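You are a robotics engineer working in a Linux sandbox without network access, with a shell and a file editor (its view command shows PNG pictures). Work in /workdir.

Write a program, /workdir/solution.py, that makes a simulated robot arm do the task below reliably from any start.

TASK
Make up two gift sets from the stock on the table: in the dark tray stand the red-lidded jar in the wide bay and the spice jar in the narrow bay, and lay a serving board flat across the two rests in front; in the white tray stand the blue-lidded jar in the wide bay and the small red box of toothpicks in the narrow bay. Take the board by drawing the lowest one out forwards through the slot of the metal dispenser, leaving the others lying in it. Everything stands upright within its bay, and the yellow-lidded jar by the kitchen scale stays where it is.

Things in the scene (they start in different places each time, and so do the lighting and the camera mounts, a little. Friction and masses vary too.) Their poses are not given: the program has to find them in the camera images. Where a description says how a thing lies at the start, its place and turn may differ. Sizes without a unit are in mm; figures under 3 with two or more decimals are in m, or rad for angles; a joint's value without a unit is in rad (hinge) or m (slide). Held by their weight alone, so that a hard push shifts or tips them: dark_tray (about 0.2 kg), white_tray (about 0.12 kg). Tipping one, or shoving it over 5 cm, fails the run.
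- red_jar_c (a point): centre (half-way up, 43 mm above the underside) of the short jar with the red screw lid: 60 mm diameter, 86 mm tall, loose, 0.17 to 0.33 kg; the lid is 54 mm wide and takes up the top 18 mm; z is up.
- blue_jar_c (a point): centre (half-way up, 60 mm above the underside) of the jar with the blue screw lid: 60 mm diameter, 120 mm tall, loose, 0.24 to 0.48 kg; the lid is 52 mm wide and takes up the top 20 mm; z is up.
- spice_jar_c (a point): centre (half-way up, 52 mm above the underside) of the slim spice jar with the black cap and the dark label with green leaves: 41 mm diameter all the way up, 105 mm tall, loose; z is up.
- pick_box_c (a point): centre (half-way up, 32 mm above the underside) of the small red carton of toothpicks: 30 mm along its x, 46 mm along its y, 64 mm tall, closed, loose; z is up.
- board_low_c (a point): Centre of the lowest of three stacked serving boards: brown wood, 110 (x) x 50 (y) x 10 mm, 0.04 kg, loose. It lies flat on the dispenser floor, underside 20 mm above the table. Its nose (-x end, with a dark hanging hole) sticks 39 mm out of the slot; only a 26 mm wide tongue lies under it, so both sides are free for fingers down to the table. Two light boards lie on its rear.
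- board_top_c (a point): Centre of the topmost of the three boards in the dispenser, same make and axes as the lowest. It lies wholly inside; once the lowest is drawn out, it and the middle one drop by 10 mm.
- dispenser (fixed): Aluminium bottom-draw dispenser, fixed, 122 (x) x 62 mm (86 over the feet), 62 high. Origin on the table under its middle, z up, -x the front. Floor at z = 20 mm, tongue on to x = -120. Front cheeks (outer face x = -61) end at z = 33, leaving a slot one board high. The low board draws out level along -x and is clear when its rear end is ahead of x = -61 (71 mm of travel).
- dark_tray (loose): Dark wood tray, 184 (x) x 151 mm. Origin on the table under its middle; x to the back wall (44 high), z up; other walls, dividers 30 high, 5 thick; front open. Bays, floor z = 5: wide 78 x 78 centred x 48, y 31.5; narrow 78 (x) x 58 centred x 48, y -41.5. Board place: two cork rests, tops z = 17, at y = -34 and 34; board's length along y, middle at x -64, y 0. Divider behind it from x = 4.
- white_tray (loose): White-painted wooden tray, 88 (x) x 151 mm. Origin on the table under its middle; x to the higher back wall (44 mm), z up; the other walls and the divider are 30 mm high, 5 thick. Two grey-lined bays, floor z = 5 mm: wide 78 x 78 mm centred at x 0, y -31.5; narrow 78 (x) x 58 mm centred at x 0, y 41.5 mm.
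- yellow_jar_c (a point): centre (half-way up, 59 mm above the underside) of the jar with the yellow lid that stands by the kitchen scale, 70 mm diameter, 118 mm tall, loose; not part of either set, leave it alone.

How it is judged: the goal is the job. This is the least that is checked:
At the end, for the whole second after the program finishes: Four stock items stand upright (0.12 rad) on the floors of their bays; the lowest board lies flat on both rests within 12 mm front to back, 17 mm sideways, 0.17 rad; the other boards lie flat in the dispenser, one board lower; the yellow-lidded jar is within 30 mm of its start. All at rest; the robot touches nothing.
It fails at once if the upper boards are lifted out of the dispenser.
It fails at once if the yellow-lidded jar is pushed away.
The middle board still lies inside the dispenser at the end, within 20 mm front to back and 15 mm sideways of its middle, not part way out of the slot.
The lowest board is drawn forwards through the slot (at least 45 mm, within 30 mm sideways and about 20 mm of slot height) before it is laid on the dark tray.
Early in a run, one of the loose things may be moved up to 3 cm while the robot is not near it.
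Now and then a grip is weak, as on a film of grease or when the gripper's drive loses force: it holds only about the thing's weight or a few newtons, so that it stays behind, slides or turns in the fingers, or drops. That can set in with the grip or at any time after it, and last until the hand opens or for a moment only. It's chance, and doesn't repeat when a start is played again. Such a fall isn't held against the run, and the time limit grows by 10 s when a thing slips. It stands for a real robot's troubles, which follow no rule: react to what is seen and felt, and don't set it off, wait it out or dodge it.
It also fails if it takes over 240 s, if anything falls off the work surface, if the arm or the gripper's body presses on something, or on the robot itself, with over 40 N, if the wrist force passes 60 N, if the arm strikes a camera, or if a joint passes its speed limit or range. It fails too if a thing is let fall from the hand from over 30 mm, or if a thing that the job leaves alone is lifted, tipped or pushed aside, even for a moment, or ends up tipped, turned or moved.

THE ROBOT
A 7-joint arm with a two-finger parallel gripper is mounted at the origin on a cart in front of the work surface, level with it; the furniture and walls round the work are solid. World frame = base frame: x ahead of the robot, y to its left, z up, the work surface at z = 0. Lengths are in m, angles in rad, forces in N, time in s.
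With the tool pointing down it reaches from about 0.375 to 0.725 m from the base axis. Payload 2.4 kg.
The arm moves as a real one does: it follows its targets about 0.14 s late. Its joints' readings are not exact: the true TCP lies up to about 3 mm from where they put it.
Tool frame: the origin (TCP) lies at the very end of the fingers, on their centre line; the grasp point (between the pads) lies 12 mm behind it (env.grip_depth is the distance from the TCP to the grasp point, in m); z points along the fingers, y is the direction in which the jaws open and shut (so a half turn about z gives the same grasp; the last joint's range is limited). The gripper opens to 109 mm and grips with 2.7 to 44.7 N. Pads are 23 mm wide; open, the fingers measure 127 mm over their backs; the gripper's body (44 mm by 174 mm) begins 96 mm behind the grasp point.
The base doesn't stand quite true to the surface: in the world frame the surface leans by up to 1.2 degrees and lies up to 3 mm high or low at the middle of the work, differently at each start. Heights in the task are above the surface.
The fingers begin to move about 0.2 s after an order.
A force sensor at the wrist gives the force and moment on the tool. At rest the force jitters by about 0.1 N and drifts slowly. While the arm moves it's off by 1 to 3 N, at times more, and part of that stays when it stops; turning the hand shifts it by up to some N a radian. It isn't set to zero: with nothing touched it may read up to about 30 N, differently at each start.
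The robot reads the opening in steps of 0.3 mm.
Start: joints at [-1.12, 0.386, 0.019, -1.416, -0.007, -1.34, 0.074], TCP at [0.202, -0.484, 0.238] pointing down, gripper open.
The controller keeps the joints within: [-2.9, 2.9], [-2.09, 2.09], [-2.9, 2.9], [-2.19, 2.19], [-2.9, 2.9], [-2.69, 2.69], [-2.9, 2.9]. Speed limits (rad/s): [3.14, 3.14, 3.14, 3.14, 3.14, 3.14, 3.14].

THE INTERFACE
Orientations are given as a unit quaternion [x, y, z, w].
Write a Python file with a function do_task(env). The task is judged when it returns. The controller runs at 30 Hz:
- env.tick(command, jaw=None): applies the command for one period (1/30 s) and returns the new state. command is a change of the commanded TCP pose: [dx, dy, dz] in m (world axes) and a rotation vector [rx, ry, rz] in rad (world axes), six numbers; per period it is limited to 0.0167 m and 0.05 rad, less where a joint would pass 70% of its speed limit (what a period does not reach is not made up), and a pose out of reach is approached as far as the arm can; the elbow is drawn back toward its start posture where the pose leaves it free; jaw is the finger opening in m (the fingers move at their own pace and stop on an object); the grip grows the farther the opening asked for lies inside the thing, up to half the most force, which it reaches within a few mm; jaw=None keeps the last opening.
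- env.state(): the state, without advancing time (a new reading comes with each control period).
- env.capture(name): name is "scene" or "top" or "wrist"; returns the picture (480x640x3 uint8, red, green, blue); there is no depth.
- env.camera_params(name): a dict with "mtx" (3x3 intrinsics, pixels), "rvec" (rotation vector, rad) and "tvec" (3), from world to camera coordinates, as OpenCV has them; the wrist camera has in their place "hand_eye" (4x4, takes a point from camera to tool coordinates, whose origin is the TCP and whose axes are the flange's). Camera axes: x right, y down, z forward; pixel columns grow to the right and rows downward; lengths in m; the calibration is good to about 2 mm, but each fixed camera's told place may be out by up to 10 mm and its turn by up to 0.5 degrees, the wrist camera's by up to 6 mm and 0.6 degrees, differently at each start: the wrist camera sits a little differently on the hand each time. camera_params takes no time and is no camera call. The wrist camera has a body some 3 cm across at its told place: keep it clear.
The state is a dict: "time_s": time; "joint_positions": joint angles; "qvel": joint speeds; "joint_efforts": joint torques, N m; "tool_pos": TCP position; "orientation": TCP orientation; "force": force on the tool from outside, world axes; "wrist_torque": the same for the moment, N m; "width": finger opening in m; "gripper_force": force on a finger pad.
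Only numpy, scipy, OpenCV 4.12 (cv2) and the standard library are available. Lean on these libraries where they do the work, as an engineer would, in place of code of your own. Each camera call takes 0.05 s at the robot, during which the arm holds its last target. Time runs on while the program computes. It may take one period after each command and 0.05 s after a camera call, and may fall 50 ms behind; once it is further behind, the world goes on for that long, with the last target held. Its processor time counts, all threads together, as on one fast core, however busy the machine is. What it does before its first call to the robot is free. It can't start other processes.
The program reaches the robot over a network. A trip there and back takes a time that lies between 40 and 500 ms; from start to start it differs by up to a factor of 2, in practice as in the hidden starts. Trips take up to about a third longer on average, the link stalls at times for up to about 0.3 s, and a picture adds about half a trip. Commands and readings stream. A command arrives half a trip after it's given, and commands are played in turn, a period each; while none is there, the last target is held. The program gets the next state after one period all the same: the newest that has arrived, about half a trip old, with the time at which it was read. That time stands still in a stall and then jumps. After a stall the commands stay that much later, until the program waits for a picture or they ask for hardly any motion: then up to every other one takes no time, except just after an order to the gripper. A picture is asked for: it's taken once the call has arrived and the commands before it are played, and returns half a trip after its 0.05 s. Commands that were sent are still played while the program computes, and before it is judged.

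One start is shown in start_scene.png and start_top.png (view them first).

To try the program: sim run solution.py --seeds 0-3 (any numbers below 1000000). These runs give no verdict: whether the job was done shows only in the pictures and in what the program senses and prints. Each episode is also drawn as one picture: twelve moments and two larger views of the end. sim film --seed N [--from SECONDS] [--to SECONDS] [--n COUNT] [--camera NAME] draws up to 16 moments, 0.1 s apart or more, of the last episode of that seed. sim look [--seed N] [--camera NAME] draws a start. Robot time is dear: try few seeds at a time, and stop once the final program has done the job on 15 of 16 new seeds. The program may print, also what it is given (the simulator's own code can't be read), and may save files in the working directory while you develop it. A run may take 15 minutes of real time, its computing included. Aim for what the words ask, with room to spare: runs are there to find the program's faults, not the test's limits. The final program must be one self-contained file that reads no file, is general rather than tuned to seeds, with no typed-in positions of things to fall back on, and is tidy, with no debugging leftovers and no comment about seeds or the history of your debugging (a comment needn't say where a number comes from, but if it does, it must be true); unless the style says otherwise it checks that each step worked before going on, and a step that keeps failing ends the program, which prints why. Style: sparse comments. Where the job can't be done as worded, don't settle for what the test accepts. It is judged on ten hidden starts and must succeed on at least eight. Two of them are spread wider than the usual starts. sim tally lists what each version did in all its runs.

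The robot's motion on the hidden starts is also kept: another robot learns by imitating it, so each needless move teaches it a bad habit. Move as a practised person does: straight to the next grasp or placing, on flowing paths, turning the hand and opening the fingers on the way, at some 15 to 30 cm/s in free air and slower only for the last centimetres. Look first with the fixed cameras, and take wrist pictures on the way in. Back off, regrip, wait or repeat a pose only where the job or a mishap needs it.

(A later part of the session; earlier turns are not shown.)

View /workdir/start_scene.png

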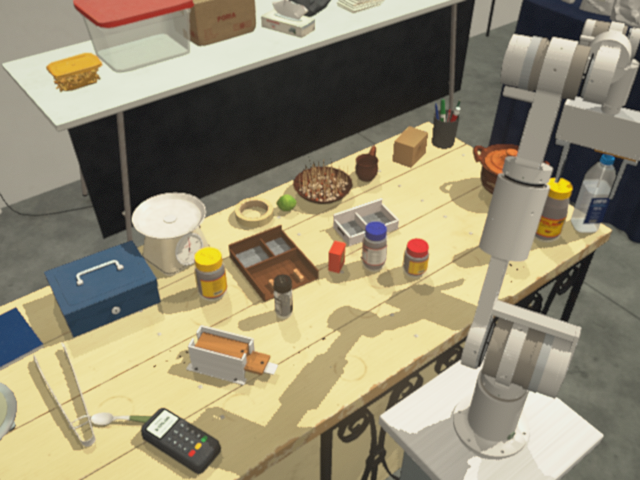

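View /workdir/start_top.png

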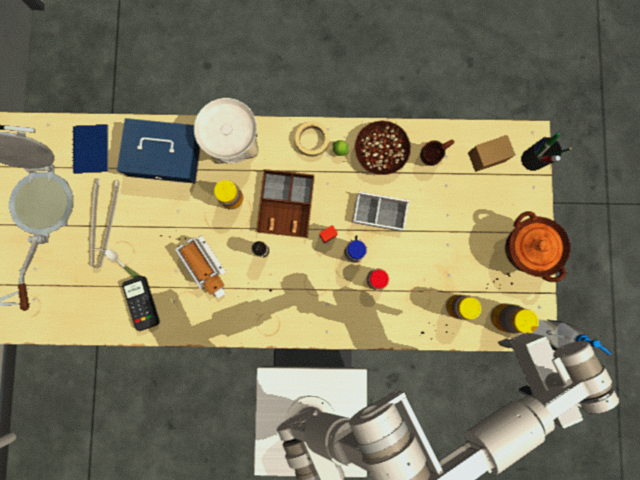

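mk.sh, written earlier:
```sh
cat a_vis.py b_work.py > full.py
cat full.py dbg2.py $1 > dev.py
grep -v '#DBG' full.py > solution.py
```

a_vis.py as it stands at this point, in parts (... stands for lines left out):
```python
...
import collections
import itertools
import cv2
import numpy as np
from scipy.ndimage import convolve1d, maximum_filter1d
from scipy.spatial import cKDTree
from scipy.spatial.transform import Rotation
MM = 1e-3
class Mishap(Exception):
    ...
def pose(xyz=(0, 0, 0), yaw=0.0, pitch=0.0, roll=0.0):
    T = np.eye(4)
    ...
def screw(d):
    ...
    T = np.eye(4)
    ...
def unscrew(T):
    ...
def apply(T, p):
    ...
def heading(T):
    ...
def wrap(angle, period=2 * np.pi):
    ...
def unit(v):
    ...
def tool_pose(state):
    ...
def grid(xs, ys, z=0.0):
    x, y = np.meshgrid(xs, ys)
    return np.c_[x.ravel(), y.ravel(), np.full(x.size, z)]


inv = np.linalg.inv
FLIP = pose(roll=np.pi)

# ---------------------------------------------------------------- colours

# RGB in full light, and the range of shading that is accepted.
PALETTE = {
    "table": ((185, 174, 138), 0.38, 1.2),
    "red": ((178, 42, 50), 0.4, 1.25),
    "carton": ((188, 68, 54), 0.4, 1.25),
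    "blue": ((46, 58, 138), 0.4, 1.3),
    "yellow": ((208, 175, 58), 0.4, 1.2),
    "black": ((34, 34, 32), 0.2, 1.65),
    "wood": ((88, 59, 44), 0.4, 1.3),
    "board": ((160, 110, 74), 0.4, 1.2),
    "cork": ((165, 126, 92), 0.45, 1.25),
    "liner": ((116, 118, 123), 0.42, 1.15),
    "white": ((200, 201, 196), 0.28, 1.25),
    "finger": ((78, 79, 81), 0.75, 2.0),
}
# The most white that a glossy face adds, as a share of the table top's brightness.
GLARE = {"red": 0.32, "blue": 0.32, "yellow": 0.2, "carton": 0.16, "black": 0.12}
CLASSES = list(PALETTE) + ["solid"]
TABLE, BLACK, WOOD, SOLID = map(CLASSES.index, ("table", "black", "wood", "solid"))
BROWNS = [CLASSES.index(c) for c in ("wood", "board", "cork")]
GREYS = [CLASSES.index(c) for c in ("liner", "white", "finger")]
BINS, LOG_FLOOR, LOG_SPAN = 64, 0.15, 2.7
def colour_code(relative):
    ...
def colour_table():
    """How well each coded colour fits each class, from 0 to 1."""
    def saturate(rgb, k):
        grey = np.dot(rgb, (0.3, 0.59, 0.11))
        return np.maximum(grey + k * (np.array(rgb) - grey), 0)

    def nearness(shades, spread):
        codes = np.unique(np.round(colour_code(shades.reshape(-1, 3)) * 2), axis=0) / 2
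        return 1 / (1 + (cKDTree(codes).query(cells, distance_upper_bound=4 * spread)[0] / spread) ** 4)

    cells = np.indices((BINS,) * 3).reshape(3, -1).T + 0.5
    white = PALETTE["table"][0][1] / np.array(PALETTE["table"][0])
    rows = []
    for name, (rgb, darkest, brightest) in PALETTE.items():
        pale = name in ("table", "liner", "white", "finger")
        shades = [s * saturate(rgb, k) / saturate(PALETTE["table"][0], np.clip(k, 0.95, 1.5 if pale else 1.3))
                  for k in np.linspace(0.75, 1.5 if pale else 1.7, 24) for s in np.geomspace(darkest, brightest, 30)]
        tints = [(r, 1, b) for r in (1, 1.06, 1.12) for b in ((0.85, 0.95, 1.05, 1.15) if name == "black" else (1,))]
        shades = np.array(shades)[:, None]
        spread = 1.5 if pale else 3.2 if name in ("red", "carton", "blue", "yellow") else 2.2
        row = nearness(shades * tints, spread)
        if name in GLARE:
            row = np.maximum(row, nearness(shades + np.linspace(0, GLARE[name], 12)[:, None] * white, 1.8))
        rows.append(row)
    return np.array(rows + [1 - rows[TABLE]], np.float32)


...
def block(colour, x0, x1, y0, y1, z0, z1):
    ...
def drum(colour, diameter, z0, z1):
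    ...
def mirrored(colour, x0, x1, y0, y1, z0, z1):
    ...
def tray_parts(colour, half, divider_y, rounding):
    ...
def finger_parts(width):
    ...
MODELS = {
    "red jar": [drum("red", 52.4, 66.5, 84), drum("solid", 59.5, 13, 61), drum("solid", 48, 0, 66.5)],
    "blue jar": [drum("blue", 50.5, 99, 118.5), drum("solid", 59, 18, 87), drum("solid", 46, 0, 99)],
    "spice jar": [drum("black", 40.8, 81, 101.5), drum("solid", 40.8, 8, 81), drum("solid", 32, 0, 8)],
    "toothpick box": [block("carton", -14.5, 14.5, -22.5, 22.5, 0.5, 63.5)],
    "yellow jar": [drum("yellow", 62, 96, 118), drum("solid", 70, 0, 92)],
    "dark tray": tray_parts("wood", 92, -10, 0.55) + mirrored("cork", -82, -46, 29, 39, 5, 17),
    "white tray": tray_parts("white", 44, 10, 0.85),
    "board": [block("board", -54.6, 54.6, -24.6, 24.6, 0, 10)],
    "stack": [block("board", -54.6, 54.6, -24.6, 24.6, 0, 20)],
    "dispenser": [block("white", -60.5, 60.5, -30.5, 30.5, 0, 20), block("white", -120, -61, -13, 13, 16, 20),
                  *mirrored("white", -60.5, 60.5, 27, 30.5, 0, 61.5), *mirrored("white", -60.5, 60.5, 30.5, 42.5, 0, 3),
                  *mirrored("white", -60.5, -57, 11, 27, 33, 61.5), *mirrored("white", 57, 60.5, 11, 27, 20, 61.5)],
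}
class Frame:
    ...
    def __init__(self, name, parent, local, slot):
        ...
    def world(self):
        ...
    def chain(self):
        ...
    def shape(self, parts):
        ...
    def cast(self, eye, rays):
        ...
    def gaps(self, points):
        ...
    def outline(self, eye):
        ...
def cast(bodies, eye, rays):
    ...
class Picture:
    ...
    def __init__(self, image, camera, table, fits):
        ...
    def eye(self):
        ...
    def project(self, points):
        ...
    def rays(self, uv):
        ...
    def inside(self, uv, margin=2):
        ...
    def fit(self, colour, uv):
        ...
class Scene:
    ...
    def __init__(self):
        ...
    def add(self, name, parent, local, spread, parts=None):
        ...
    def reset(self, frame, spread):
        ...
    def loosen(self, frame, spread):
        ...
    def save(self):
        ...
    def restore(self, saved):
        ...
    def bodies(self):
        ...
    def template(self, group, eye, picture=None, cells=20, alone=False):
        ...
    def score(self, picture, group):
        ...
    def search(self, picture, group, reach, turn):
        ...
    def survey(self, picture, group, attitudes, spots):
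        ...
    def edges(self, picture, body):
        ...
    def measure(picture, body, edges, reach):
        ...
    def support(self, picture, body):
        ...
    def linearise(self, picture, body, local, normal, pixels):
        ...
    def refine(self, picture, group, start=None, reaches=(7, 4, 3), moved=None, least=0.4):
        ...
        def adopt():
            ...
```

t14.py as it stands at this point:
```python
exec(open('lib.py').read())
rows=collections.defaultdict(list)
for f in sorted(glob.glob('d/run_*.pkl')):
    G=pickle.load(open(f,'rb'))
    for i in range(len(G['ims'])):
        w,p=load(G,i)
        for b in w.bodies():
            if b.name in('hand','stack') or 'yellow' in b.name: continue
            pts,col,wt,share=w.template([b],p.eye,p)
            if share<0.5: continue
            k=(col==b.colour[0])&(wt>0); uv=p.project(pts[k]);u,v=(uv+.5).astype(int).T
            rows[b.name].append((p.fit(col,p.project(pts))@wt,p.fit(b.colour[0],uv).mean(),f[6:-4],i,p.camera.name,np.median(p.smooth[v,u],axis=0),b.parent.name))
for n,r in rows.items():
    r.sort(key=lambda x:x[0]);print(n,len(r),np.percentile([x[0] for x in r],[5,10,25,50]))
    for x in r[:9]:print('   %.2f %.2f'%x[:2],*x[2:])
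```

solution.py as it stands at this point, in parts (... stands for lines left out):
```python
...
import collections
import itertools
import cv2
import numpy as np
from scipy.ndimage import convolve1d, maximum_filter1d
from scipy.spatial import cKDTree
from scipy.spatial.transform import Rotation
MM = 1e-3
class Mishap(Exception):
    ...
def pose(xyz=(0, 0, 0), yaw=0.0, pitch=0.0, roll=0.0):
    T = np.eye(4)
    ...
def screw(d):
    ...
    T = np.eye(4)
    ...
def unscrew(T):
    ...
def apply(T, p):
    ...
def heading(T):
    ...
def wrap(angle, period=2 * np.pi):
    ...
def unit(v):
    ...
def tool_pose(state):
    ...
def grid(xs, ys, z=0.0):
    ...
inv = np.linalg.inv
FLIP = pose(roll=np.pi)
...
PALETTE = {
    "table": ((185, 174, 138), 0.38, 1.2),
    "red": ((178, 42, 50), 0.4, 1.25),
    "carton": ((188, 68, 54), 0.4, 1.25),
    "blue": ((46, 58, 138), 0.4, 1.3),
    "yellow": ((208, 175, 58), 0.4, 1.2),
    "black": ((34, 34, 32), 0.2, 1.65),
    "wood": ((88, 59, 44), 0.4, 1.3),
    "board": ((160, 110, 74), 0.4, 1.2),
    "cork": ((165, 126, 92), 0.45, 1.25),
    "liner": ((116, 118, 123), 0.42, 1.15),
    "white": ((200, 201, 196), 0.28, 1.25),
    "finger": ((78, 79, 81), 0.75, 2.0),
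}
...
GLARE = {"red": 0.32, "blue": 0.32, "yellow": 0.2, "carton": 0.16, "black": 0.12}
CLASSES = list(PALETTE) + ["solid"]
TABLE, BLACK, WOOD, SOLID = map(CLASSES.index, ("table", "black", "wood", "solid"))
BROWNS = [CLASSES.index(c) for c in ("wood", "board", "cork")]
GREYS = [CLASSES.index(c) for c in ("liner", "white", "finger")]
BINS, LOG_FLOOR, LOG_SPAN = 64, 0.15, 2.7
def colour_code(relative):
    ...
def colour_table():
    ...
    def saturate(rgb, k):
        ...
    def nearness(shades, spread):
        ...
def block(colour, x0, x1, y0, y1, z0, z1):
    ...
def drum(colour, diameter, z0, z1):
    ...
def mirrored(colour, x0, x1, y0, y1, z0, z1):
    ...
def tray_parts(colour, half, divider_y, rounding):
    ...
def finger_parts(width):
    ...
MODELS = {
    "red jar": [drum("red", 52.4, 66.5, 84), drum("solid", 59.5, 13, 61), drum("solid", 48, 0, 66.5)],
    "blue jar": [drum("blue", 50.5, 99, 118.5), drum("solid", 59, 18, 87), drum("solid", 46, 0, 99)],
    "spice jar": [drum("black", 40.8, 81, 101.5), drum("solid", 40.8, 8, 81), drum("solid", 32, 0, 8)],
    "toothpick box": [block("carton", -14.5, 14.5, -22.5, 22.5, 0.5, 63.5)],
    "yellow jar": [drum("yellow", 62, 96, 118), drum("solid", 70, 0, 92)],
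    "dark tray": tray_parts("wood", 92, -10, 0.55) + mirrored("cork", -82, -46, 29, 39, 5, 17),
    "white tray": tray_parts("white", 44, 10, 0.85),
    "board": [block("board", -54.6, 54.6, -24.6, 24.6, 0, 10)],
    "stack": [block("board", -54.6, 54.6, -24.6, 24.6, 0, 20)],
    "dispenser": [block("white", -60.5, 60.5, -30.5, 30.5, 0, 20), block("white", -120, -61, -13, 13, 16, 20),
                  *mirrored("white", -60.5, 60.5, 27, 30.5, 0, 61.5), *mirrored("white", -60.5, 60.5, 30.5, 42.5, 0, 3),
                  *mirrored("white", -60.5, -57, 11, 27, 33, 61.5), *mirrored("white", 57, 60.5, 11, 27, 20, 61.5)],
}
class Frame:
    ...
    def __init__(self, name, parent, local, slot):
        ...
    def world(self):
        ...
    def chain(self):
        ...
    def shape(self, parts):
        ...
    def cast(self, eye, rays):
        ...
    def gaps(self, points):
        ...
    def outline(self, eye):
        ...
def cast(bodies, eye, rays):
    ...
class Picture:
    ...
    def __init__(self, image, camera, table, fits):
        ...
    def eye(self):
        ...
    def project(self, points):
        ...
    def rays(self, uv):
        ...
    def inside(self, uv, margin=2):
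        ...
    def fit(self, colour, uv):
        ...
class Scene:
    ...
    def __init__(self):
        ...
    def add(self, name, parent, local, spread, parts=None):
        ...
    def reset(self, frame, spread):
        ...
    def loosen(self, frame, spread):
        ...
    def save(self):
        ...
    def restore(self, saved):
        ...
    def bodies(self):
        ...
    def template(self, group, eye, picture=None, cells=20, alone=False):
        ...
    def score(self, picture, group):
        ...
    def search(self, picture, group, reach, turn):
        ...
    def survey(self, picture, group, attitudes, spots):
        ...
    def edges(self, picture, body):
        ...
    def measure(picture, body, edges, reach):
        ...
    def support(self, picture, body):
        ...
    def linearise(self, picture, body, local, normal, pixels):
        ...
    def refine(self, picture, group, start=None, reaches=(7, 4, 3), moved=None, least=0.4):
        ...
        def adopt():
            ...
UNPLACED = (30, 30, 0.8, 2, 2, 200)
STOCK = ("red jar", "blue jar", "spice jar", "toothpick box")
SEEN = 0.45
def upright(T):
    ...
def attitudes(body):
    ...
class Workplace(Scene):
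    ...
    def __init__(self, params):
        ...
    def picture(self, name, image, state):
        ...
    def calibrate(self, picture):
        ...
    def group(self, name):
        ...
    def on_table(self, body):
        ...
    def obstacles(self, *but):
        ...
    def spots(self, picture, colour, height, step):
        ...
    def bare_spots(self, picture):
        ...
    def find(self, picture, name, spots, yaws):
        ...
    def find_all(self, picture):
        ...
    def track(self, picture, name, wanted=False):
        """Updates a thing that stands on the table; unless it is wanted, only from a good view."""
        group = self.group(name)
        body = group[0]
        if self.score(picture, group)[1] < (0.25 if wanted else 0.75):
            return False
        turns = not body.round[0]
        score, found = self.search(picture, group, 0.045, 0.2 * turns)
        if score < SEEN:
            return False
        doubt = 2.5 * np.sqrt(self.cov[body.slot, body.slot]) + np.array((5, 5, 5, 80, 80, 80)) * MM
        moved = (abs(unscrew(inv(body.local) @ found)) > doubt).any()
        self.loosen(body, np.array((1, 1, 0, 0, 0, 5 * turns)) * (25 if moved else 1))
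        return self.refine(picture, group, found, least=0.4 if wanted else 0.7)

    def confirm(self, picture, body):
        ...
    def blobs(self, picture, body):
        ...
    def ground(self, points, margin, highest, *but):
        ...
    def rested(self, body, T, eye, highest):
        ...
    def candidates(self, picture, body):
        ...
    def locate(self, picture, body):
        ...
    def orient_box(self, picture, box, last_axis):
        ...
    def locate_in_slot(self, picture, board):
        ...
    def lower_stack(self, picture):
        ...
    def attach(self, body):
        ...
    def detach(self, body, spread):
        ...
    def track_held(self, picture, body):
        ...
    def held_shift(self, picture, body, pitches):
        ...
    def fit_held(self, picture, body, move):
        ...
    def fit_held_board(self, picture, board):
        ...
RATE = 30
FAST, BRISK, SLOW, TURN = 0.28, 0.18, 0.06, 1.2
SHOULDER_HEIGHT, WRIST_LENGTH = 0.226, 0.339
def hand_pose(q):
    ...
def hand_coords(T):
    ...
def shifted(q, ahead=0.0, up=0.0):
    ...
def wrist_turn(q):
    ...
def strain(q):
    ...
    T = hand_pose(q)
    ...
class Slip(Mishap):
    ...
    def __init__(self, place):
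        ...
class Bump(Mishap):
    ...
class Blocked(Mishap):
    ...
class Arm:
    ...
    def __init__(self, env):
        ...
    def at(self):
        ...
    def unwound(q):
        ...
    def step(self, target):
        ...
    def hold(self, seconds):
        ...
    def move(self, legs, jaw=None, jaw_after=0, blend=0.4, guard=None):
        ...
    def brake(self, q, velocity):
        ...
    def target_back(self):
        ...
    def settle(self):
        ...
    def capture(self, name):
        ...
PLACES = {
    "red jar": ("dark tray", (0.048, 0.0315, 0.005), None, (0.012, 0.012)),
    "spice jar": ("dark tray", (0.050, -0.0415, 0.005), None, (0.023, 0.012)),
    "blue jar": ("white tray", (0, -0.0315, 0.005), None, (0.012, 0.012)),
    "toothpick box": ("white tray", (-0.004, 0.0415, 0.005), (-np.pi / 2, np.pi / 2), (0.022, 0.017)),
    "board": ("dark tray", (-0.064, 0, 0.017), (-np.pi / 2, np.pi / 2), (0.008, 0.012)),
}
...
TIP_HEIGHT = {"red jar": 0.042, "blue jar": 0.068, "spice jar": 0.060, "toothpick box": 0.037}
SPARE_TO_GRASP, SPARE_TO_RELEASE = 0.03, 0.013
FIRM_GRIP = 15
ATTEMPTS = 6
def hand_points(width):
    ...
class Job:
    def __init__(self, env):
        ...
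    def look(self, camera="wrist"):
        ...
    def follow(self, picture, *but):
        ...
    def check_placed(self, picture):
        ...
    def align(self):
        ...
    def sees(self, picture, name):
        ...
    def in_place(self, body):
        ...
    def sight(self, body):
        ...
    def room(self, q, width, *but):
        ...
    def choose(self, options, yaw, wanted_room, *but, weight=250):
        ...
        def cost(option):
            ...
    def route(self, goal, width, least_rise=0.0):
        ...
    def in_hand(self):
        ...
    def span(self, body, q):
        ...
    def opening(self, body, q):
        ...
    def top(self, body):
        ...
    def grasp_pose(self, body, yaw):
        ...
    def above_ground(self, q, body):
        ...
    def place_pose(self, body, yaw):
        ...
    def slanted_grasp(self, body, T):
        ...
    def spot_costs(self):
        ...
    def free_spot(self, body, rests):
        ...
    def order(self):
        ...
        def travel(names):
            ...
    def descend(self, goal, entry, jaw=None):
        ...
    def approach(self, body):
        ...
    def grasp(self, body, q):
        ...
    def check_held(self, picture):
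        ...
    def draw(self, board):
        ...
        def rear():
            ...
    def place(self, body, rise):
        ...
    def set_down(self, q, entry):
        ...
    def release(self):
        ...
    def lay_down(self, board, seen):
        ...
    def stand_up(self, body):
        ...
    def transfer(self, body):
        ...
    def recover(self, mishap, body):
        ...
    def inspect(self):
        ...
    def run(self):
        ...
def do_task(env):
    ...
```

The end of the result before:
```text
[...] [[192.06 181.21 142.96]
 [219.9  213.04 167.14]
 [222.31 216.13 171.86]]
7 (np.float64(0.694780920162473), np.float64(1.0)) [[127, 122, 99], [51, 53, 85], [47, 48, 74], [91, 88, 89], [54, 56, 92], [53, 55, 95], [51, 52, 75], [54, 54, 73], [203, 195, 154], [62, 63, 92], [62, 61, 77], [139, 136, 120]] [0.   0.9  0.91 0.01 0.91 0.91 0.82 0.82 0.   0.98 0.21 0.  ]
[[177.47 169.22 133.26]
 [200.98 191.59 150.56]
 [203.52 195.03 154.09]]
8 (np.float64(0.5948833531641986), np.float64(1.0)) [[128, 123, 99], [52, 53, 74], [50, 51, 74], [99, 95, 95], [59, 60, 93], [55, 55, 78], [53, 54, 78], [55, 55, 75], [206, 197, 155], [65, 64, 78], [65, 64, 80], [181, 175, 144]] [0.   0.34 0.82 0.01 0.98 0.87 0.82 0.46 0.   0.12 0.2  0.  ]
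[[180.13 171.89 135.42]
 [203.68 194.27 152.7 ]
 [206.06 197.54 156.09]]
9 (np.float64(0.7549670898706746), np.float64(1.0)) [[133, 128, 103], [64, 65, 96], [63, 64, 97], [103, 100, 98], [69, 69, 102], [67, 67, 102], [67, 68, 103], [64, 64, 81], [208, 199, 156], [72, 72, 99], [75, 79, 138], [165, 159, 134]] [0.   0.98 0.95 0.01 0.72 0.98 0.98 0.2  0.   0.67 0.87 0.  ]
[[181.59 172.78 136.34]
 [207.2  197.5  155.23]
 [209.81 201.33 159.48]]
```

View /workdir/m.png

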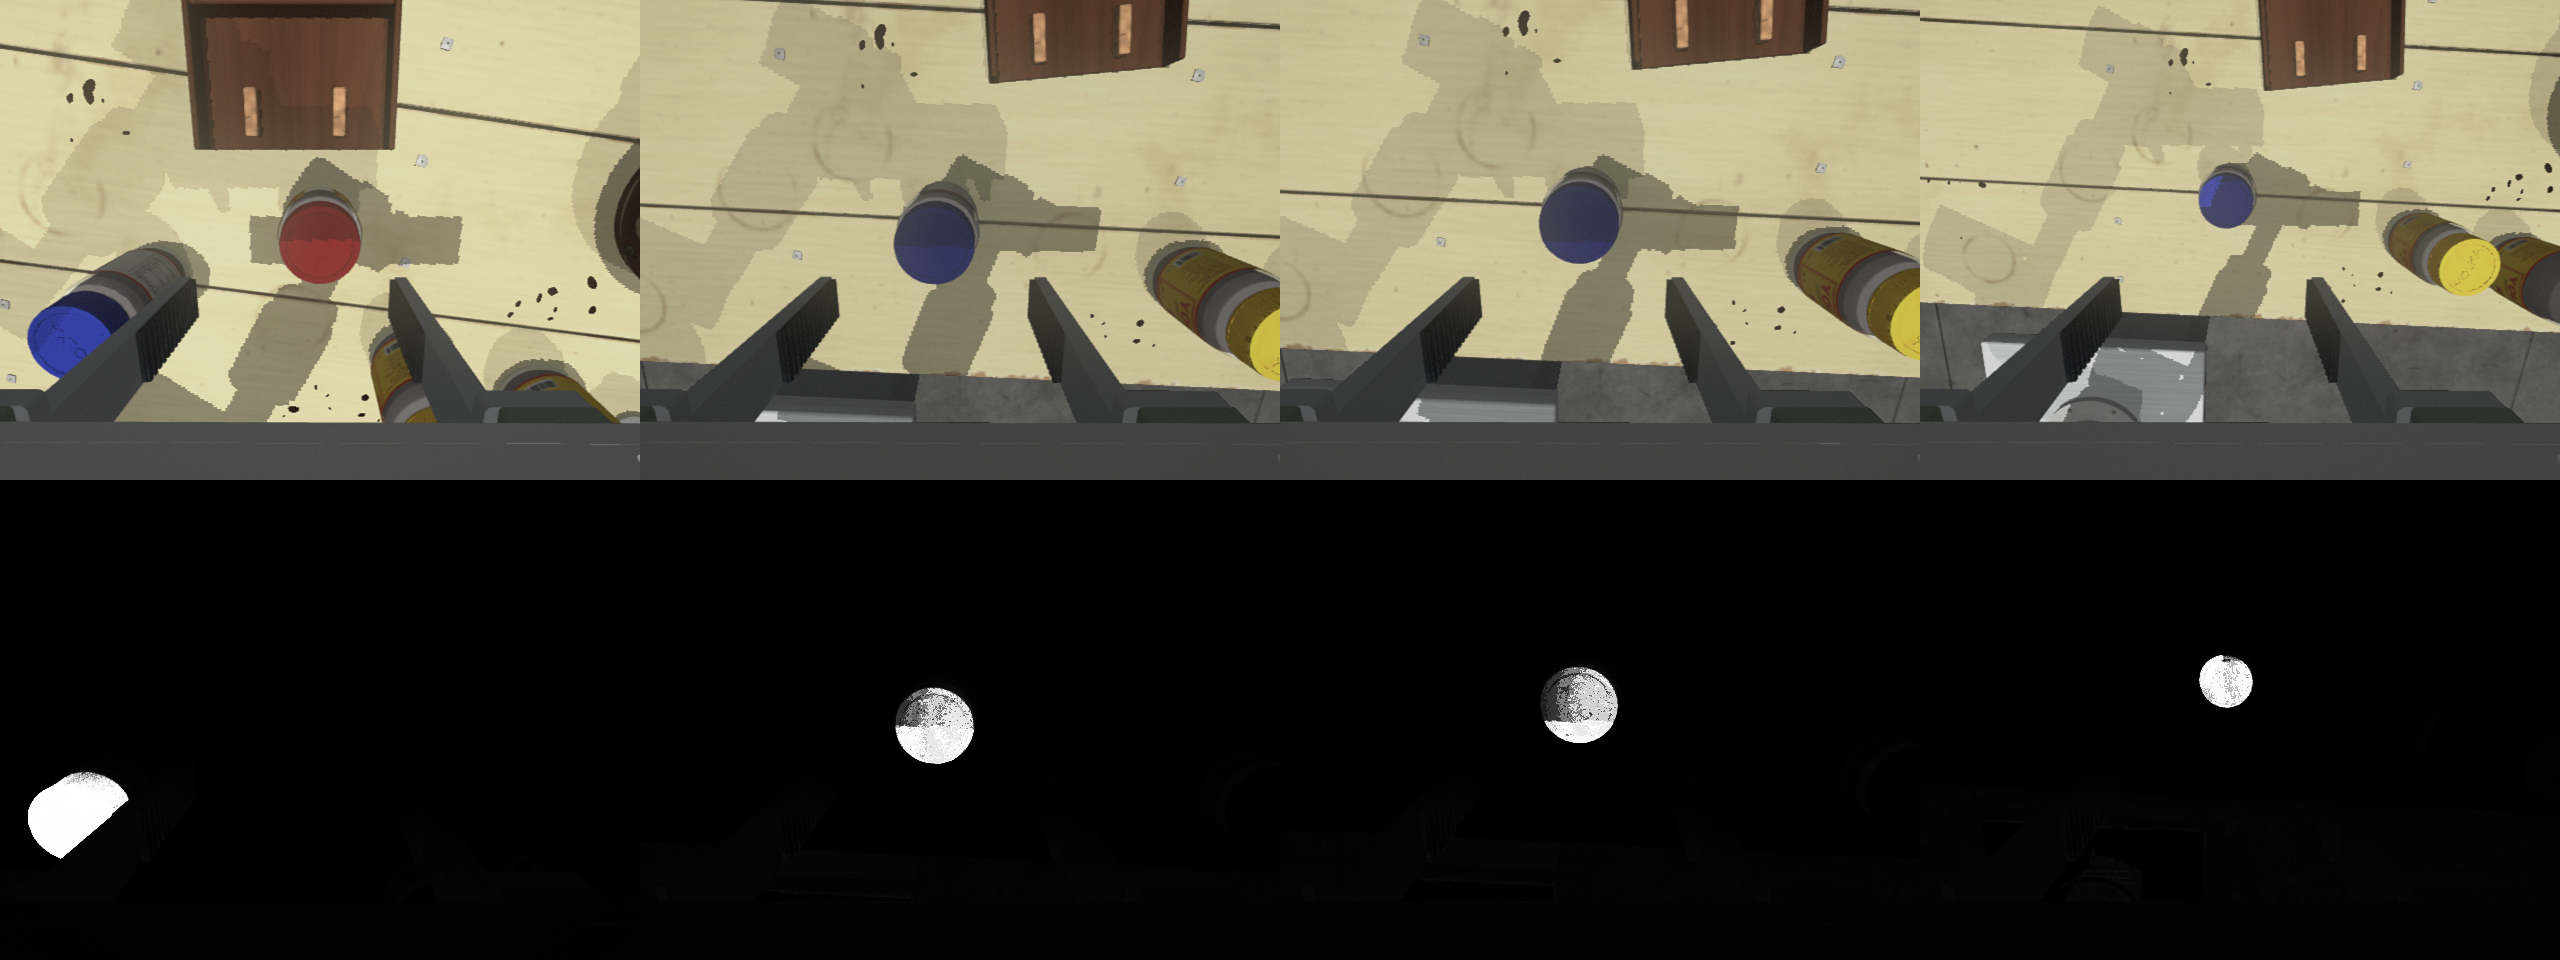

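```bash
cd /workdir; python3 - <<'E'
def sub(f,pairs):
    s=open(f).read()
    for a,b in pairs:
        assert s.count(a)==1,a
        s=s.replace(a,b)
    open(f,'w').write(s)
sub('a_vis.py',[('''    white = PALETTE["table"][0][1] / np.array(PALETTE["table"][0])
''','''    whites = np.vstack([np.linspace((0, 0, 0), tint, 12) for tint in ((0.94, 1, 1.26), (1, 1, 1.05))])
'''),('nearness(shades + np.linspace(0, GLARE[name], 12)[:, None] * white, 1.8)','nearness(shades + GLARE[name] * whites, 1.8)'),
('''"red": ((178, 42, 50), 0.4''','''"red": ((178, 42, 50), 0.33'''),('''"blue": ((46, 58, 138), 0.4''','''"blue": ((46, 58, 138), 0.33'''),
('# The most white that','# The most glare that')])
sub('b_work.py',[('''        if score < SEEN:
            return False
        doubt''','''        if score < (SEEN / 2 if wanted else SEEN):
            return False
        least = 0.4 if wanted and score > SEEN else 0.7
        doubt'''),
('''        ok = self.refine(picture, group, found, least=0.4 if wanted else 0.7)  #DBG''','''        ok = self.refine(picture, group, found, least=least)  #DBG'''),
('''        return self.refine(picture, group, found, least=0.4 if wanted else 0.7)''','''        return self.refine(picture, group, found, least=least)'''),
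('''only from a good view."""''','''only from a good view.

        A poor match of colours has to be made up for by a good match of edges.
        """'''),
])
E
sh mk.sh; python3 t14.py | grep -A6 -E 'jar|box'; cat > t15.py <<'E'
import time;t=time.time()
exec(open('lib.py').read());print('table',time.time()-t)
L=[];log=L.append
for f in sorted(glob.glob('d/run_*.pkl')):
    G=pickle.load(open(f,'rb'));w=Workplace(lambda n:G['params'][n]);n,im,st=G['caps'][0]
    if n!='top':continue
    L.clear();w.find_all(w.picture('top',im,st))
    ref=G['ims'][0][2]
    print(f,[l.split('[')[0].split()[-2] for l in L],'%.1f'%max(1e3*np.linalg.norm(ref[k][1][:2,3]-w.frames[k].local[:2,3]) for k in ref if k in w.frames and 'yellow' not in k))
E
python3 t15.py
```

```text
red jar 134 [0.66 0.72 0.85 0.9 ]
   0.36 0.23 98869 20 top [173.57 146.78 135.51] table
   0.45 0.31 98869 24 top [168.97 130.25 117.24] table
   0.48 0.40 51818 13 top [195.46 124.85 117.12] table
   0.51 0.43 45656 13 top [189.27 124.1  113.42] table
   0.56 0.99 61495 5 wrist [131.03  33.6   39.35] grip
   0.61 0.94 95265 11 wrist [230.2   58.71  68.7 ] table
--
blue jar 90 [0.79 0.85 0.89 0.92]
   0.12 0.02 589 8 wrist [113.11 101.35  77.77] table
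   0.40 0.20 589 3 wrist [45.01 49.8  49.88] table
   0.68 0.84 75852 2 wrist [ 67.67  71.36 141.44] table
   0.72 0.86 75852 3 wrist [ 58.58  63.76 134.87] table
   0.76 0.89 61495 4 wrist [25.74 31.75 76.88] table
   0.83 0.94 16687 5 wrist [ 60.82  65.42 132.86] table
--
spice jar 128 [0.6  0.72 0.78 0.83]
   -0.05 0.38 63223 3 wrist [165.72 156.56 123.61] table
   0.25 0.16 589 21 wrist [63.64 41.15 30.53] table
   0.34 0.14 63223 14 top [165.56 163.18 151.81] table
   0.37 0.20 98869 16 top [176.97 176.97 171.35] table
   0.44 0.30 64591 13 top [118.02 108.29  92.22] table
   0.55 0.93 95265 13 top [26.33 23.07 20.7 ] table
--
toothpick box 113 [0.72 0.74 0.81 0.89]
   0.49 0.65 51818 8 wrist [94.82 48.99 40.  ] table
   0.50 0.71 589 2 wrist [89.2  33.58 27.02] grip
   0.62 0.88 64591 2 wrist [118.32  43.87  34.57] grip
   0.64 0.64 61495 4 wrist [63.97 33.49 27.82] table
   0.66 0.66 63223 6 wrist [70.82 45.81 35.48] table
   0.72 0.77 16687 1 wrist [92.17 56.68 44.2 ] table
table 3.207277297973633
d/run_16687.pkl ['0.86', '0.87', '0.77', '0.91', '0.94', '0.84', '0.83', '0.73', '0.59', '0.84', '0.08'] 1.5
d/run_41802.pkl ['0.92', '0.87', '0.78', '0.85', '0.88', '0.76', '0.81', '0.85', '0.70', '0.82', '0.15'] 2.1
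d/run_45656.pkl ['0.82', '0.85', '0.79', '0.91', '0.92', '0.81', '0.84', '0.82', '0.80', '0.71', '0.18'] 1.5
d/run_51818.pkl ['0.80', '0.87', '0.75', '0.89', '0.95', '0.80', '0.80', '0.87', '0.90', '0.75', '0.55'] 1.7
d/run_589.pkl ['0.85', '0.87', '0.77', '0.92', '0.93', '0.74', '0.76', '0.67', '0.71', '0.85', '0.09'] 2.3
d/run_61495.pkl ['0.92', '0.87', '0.79', '0.79', '0.91', '0.77', '0.82', '0.71', '0.76', '0.82', '0.09'] 5.4
d/run_63223.pkl ['0.90', '0.87', '0.79', '0.89', '0.93', '0.80', '0.78', '0.65', '0.75', '0.85', '0.08'] 4.5
d/run_64591.pkl ['0.90', '0.88', '0.80', '0.91', '0.95', '0.82', '0.86', '0.73', '0.58', '0.23'] 5.3
d/run_75852.pkl ['0.86', '0.88', '0.81', '0.89', '0.93', '0.77', '0.83', '0.85', '0.80', '0.89', '0.08'] 1.2
d/run_77184.pkl ['0.89', '0.84', '0.82', '0.90', '0.94', '0.82', '0.85', '0.85', '0.88', '0.91', '0.13'] 1.6
d/run_7918.pkl ['0.90', '0.86', '0.74', '0.89', '0.94', '0.80', '0.87', '0.88', '0.87', '0.74', '0.13'] 2.3
d/run_8273.pkl ['0.91', '0.85', '0.78', '0.88', '0.90', '0.82', '0.84', '0.90', '0.86', '0.91', '0.07'] 1.7
d/run_86690.pkl ['0.90', '0.88', '0.77', '0.92', '0.94', '0.80', '0.85', '0.72', '0.73', '0.83', '0.18'] 9.2
d/run_94059.pkl ['0.89', '0.86', '0.80', '0.90', '0.93', '0.79', '0.85', '0.84', '0.67', '0.86', '0.05'] 2.2
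d/run_95265.pkl ['0.87', '0.85', '0.77', '0.86', '0.87', '0.85', '0.86', '0.72', '0.76', '0.87', '0.07'] 4.0
d/run_98869.pkl ['0.92', '0.84', '0.80', '0.80', '0.90', '0.76', '0.81', '0.89', '0.80', '0.77', '0.59'] 1.8
```

```bash
cd /workdir; sim run solution.py --seeds 103-107
```

```text
seed 103: ran (51.63 s, 1.92 s of it while the program computed)
  peaks (forces smoothed over 0.04 s; joint_speed as a share of its limit): {'wrist_N': 13.4, 'joint_speed': 0.38}
  printed:
    Both gift sets are made up.
seed 104: ran (51.48 s, 2.13 s of it while the program computed)
  peaks (forces smoothed over 0.04 s; joint_speed as a share of its limit): {'wrist_N': 6.3, 'joint_speed': 0.36}
  printed:
    Both gift sets are made up.
seed 105: ran (55.59 s, 2.38 s of it while the program computed)
  peaks (forces smoothed over 0.04 s; joint_speed as a share of its limit): {'wrist_N': 16.8, 'joint_speed': 0.53}
  printed:
    Both gift sets are made up.
seed 106: ran (55.56 s, 2.73 s of it while the program computed)
  peaks (forces smoothed over 0.04 s; joint_speed as a share of its limit): {'wrist_N': 4.19, 'joint_speed': 0.46}
  printed:
    Both gift sets are made up.
seed 107: ran (48.83 s, 1.88 s of it while the program computed)
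  peaks (forces smoothed over 0.04 s; joint_speed as a share of its limit): {'wrist_N': 19.69, 'joint_speed': 0.53}
  printed:
    Both gift sets are made up.
seed 103 drawn, picture: /workdir/pics/film_33_103.png
seed 104 drawn, picture: /workdir/pics/film_33_104.png
seed 105 drawn, picture: /workdir/pics/film_33_105.png
seed 106 drawn, picture: /workdir/pics/film_33_106.png
seed 107 drawn, picture: /workdir/pics/film_33_107.png
5 run
```

```bash
cd /workdir; cat > ends.py <<'E'
import sys,cv2,numpy as np
r=[]
for f in sys.argv[1:]:
    im=cv2.imread(f)[675:]; r.append(np.hstack([im[:,:600],cv2.resize(im[80:305,750:1100],(700,450),interpolation=cv2.INTER_CUBIC)]))
if len(r)%2:r.append(r[0]*0)
cv2.imwrite('m.png',np.vstack([np.hstack(r[k:k+2]) for k in range(0,len(r),2)]))
E
python3 ends.py pics/film_33_10[3-7].png; sim tally | tail -4
```

View /workdir/m.png

```text
version 11, dev.py: 1 runs, on seeds 10; peak wrist force 8 N, highest fall 2 mm, largest shift of a thing to be left alone 10 mm
version 12, solution.py: 4 runs, on seeds 100-103; peak wrist force 14 N, highest fall 1 mm, largest shift of a thing to be left alone 10 mm
version 13, dev.py: 1 runs, on seeds 103; peak wrist force 8 N, highest fall 0 mm, largest shift of a thing to be left alone 0 mm
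version 14, solution.py as it stands: 5 runs, on seeds 103-107; peak wrist force 20 N, highest fall 2 mm, largest shift of a thing to be left alone 10 mm
```

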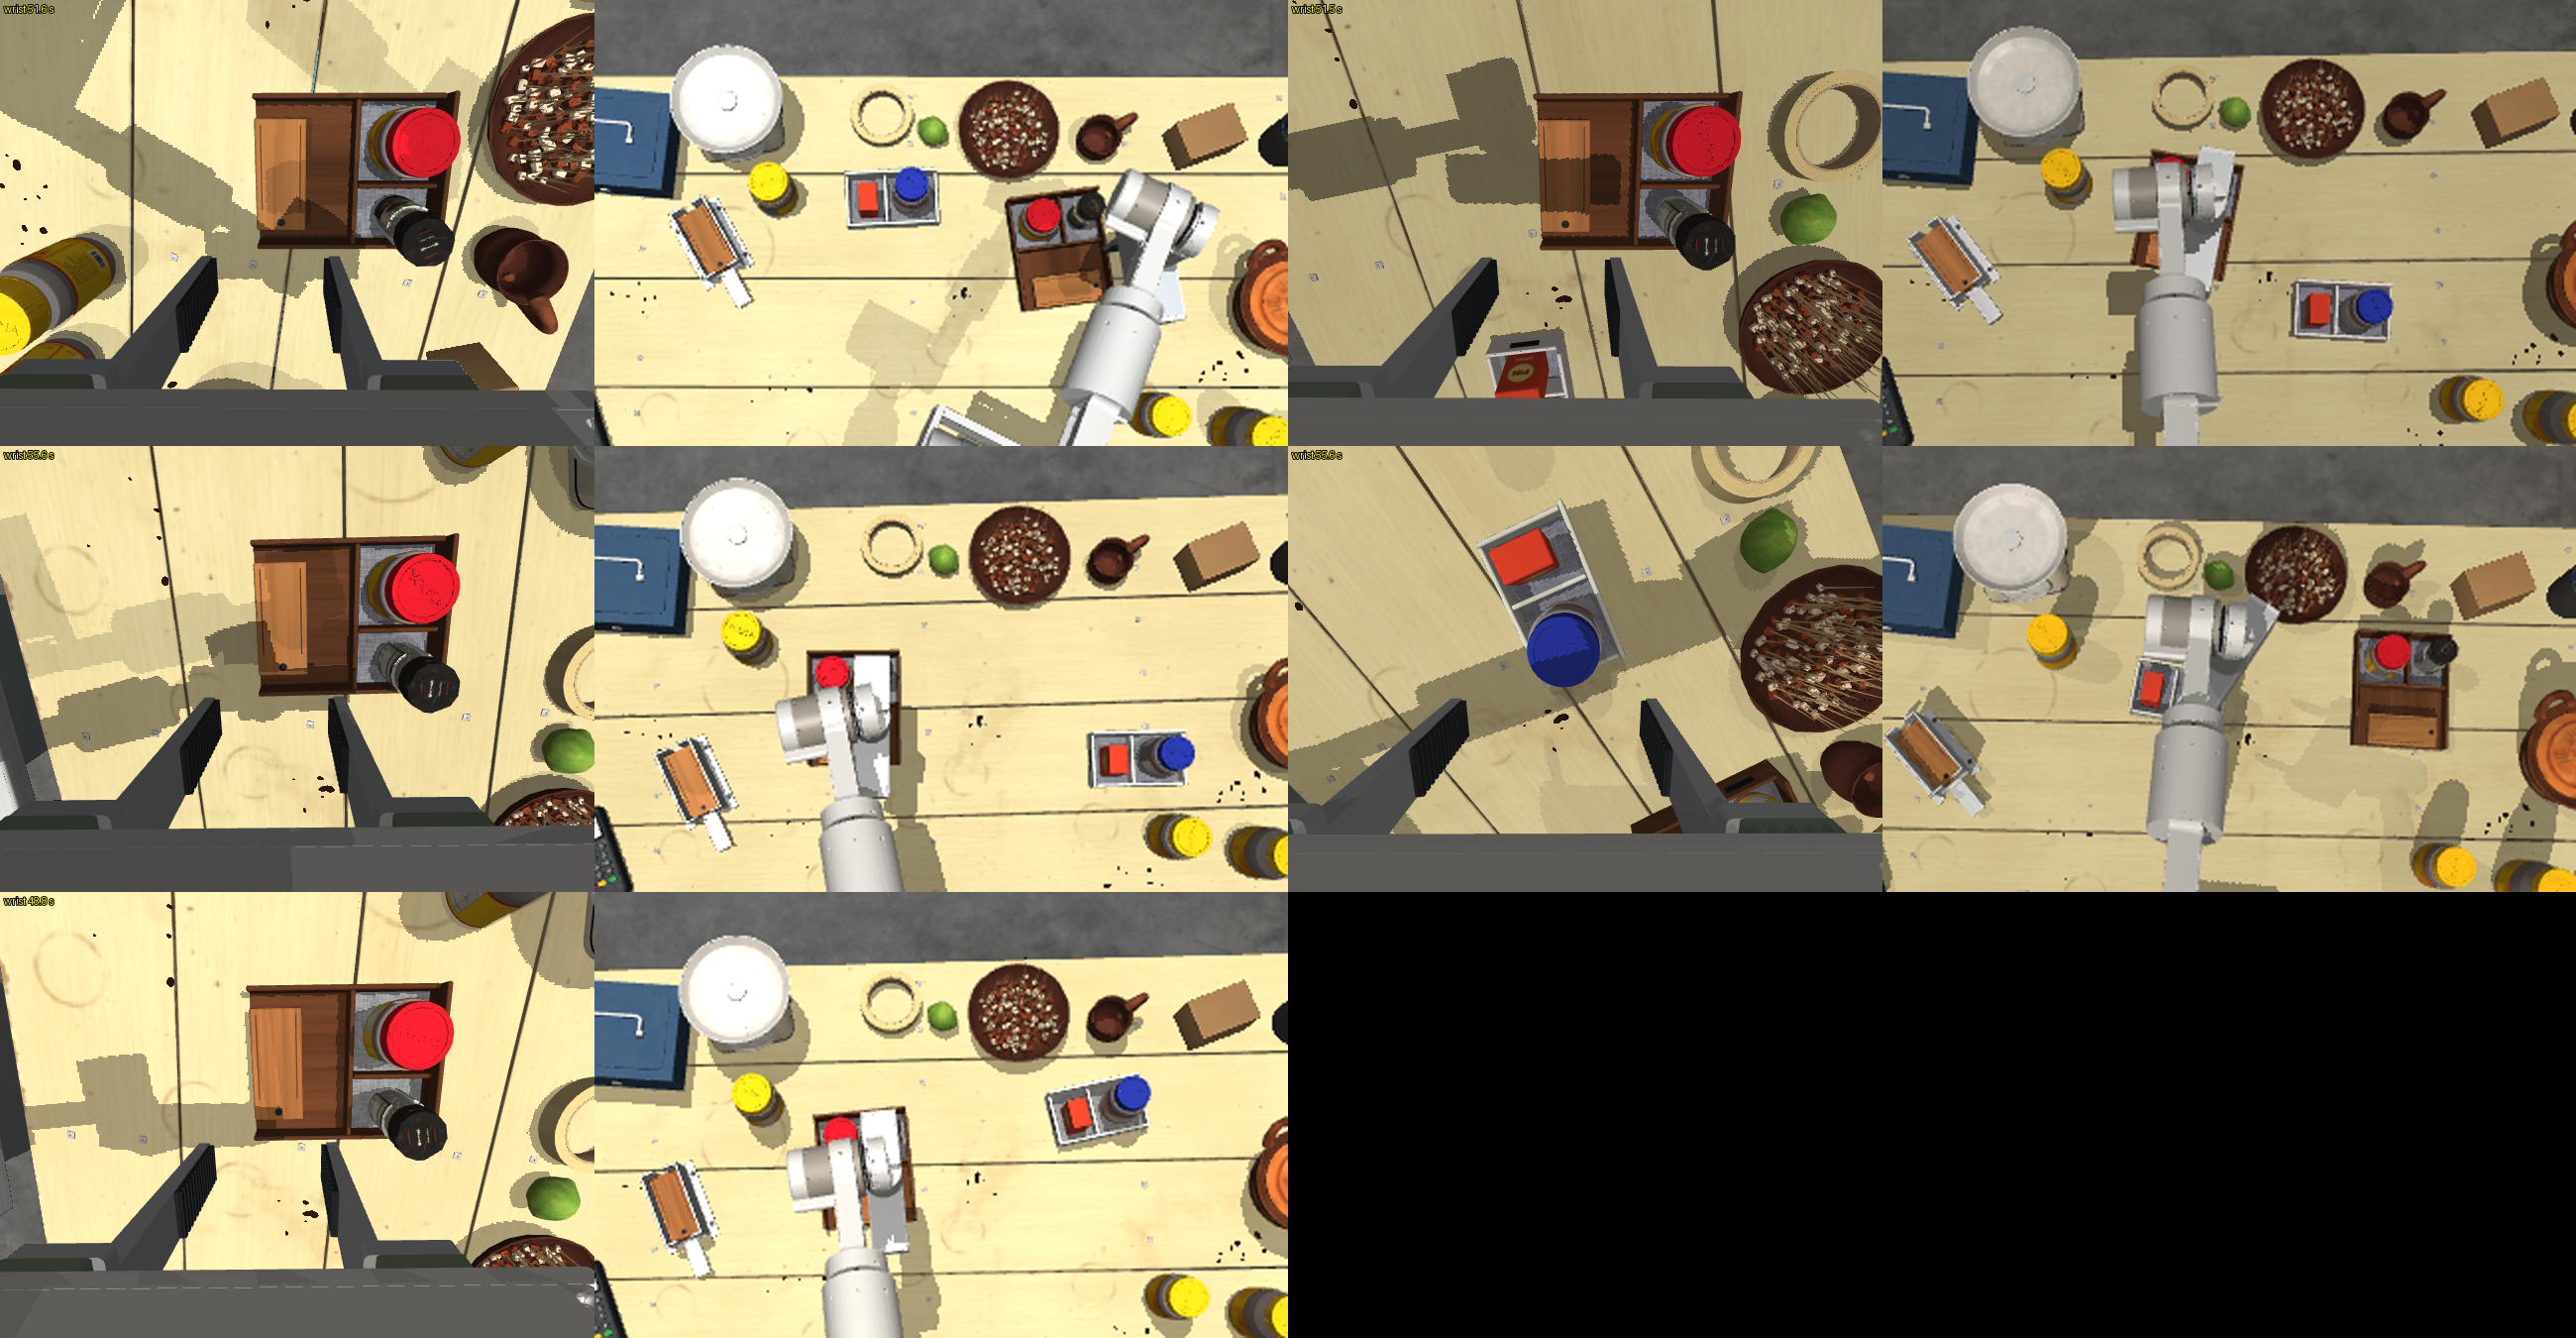

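```bash
cd /workdir; sh mk.sh; sim run dev.py --seeds 107 > o.txt; grep -E 'peaks|grip|place|held|dump' o.txt|cut -c1-150; cat > t16.py <<'E'
import pickle,sys,numpy as np
np.set_printoptions(precision=1,suppress=True,linewidth=200)
G=pickle.load(open(f'd/run_{sys.argv[1]}.pkl','rb'));L=G['log']
F=np.array([s['force'] for _,_,s in L]);F-=np.median(F,0)
for i,(c,j,s) in enumerate(L):
    if np.linalg.norm(F[i])>float(sys.argv[2]):print('%.2f'%s['time_s'],F[i],np.array(s['tool_pos'])*1e3,'%.1f %.1f'%(s['width']*1e3,s['gripper_force']))
E
python3 t16.py $(grep dump o.txt|awk '{print $2}') 7
```

```text
  peaks (forces smoothed over 0.04 s; joint_speed as a share of its limit): {'wrist_N': 23.2, 'joint_speed': 0.53}
       6.0 grip toothpick box width 29.8 force 22.4 q [ 0.42 -0.09  0.04  5.85  0.    0.  ]
       8.1    held toothpick box fit [-0.85  0.32 -0.73 -1.35 -3.97  1.28] agree 1.00 score 0.98 sup 0.00
       9.8 place toothpick box q [ 0.62 -0.29  0.04  0.2   0.    0.  ]
      11.7    in_place toothpick box [-0.58 -2.12 -1.43] tilt 0.004 yaw 1.568
      14.0 grip blue jar width 58.0 force 16.1 q [ 0.48 -0.19  0.07  0.19  0.    0.  ]
      15.7    held blue jar fit [ 0.67  0.23 -0.46  0.06 -0.79 -0.  ] agree 0.80 score 0.93 sup 0.00
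      17.5 place blue jar q [ 0.64 -0.36  0.08  0.2   0.    0.  ]
      22.1 grip red jar width 58.0 force 22.5 q [ 0.39 -0.32  0.04  0.08  0.    0.  ]
      24.6    held red jar fit [ 0.85 -0.08  0.09  1.67  3.33 -0.  ] agree 0.89 score 0.94 sup 0.00
      26.4 place red jar q [ 0.59  0.09  0.05  0.08 -0.   -0.  ]
      28.1    in_place red jar [ 0.73 -1.34  0.64] tilt 0.001 yaw -0.101
      30.5 grip spice jar width 40.4 force 22.4 q [0.54 0.22 0.06 0.08 0.   0.  ]
      32.3    held spice jar fit [ 5.4  -1.   11.07  5.96 67.76 -0.01] agree 0.68 score 0.84 sup 0.00
      34.2 place spice jar q [ 0.6   0.02  0.06  0.08 -0.07 -0.01]
      38.9 grip board width 49.7 force 22.3 q [0.41 0.33 0.02 0.36 0.   0.  ]
      40.2    held board fit [ -1.02  -0.02  -1.48   0.51 -15.49   7.67] agree 1.00 score 0.90 sup 1.00
      43.0    held board fit [-0.09  0.32 -0.61  0.19  8.51  2.17] agree 0.93 score 0.93 sup 0.91
      43.0    in_place spice jar [ 1.69 -4.34  0.63] tilt 0.010 yaw -0.115
      44.5 place board q [ 0.49  0.01  0.02  1.64  0.01 -0.  ]
      46.0    in_place board [-1.94  0.86 -0.28] tilt 0.002 yaw 1.574
      46.8    in_place blue jar [ 0.86 -1.14 -0.03] tilt 0.001 yaw -0.245
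    dump 52818
34.38 [ 1.3  1.3 10. ] [598.3  16.6  63.6] 40.4 22.4
34.41 [-0.1  1.2 14.5] [599.5  16.6  63.3] 40.4 22.4
34.45 [ 0.3  0.3 16.3] [601.2  16.6  62.8] 40.4 22.4
34.48 [ 0.   0.5 19.4] [601.7  16.6  62.7] 40.4 22.4
34.51 [-1.8  0.3 20.6] [601.7  16.7  62.7] 40.4 22.4
34.54 [-2.3  0.4 21.6] [601.9  16.7  62.7] 40.4 22.4
34.56 [-2.2 -0.2 20.8] [601.9  16.8  62.7] 40.4 22.4
34.59 [-2.   0.3 22.3] [602.   16.8  62.6] 40.4 22.4
34.62 [-2.5  0.3 23.2] [602.1  16.7  62.6] 40.4 22.4
34.67 [-2.6  0.4 23.1] [602.1  16.7  62.6] 40.4 22.4
34.71 [-2.6  0.2 23.3] [602.1  16.7  62.6] 40.4 22.4
34.73 [-2.7  0.2 23.3] [602.1  16.7  62.6] 40.4 22.4
39.59 [0.4 0.9 8. ] [413.5 331.2  14.1] 49.7 22.3
39.67 [2.  1.4 7.1] [411.3 329.6  14.2] 49.7 22.3
39.70 [1.9 1.3 6.9] [409.  328.5  14.2] 49.7 22.3
39.73 [1.8 0.9 7. ] [406.9 327.6  14.2] 49.7 22.3
39.80 [1.2 1.6 6.8] [399.6 324.9  14.3] 49.7 22.3
39.90 [ 1.9 -0.2  6.8] [388.4 321.   14.4] 49.7 22.3
```

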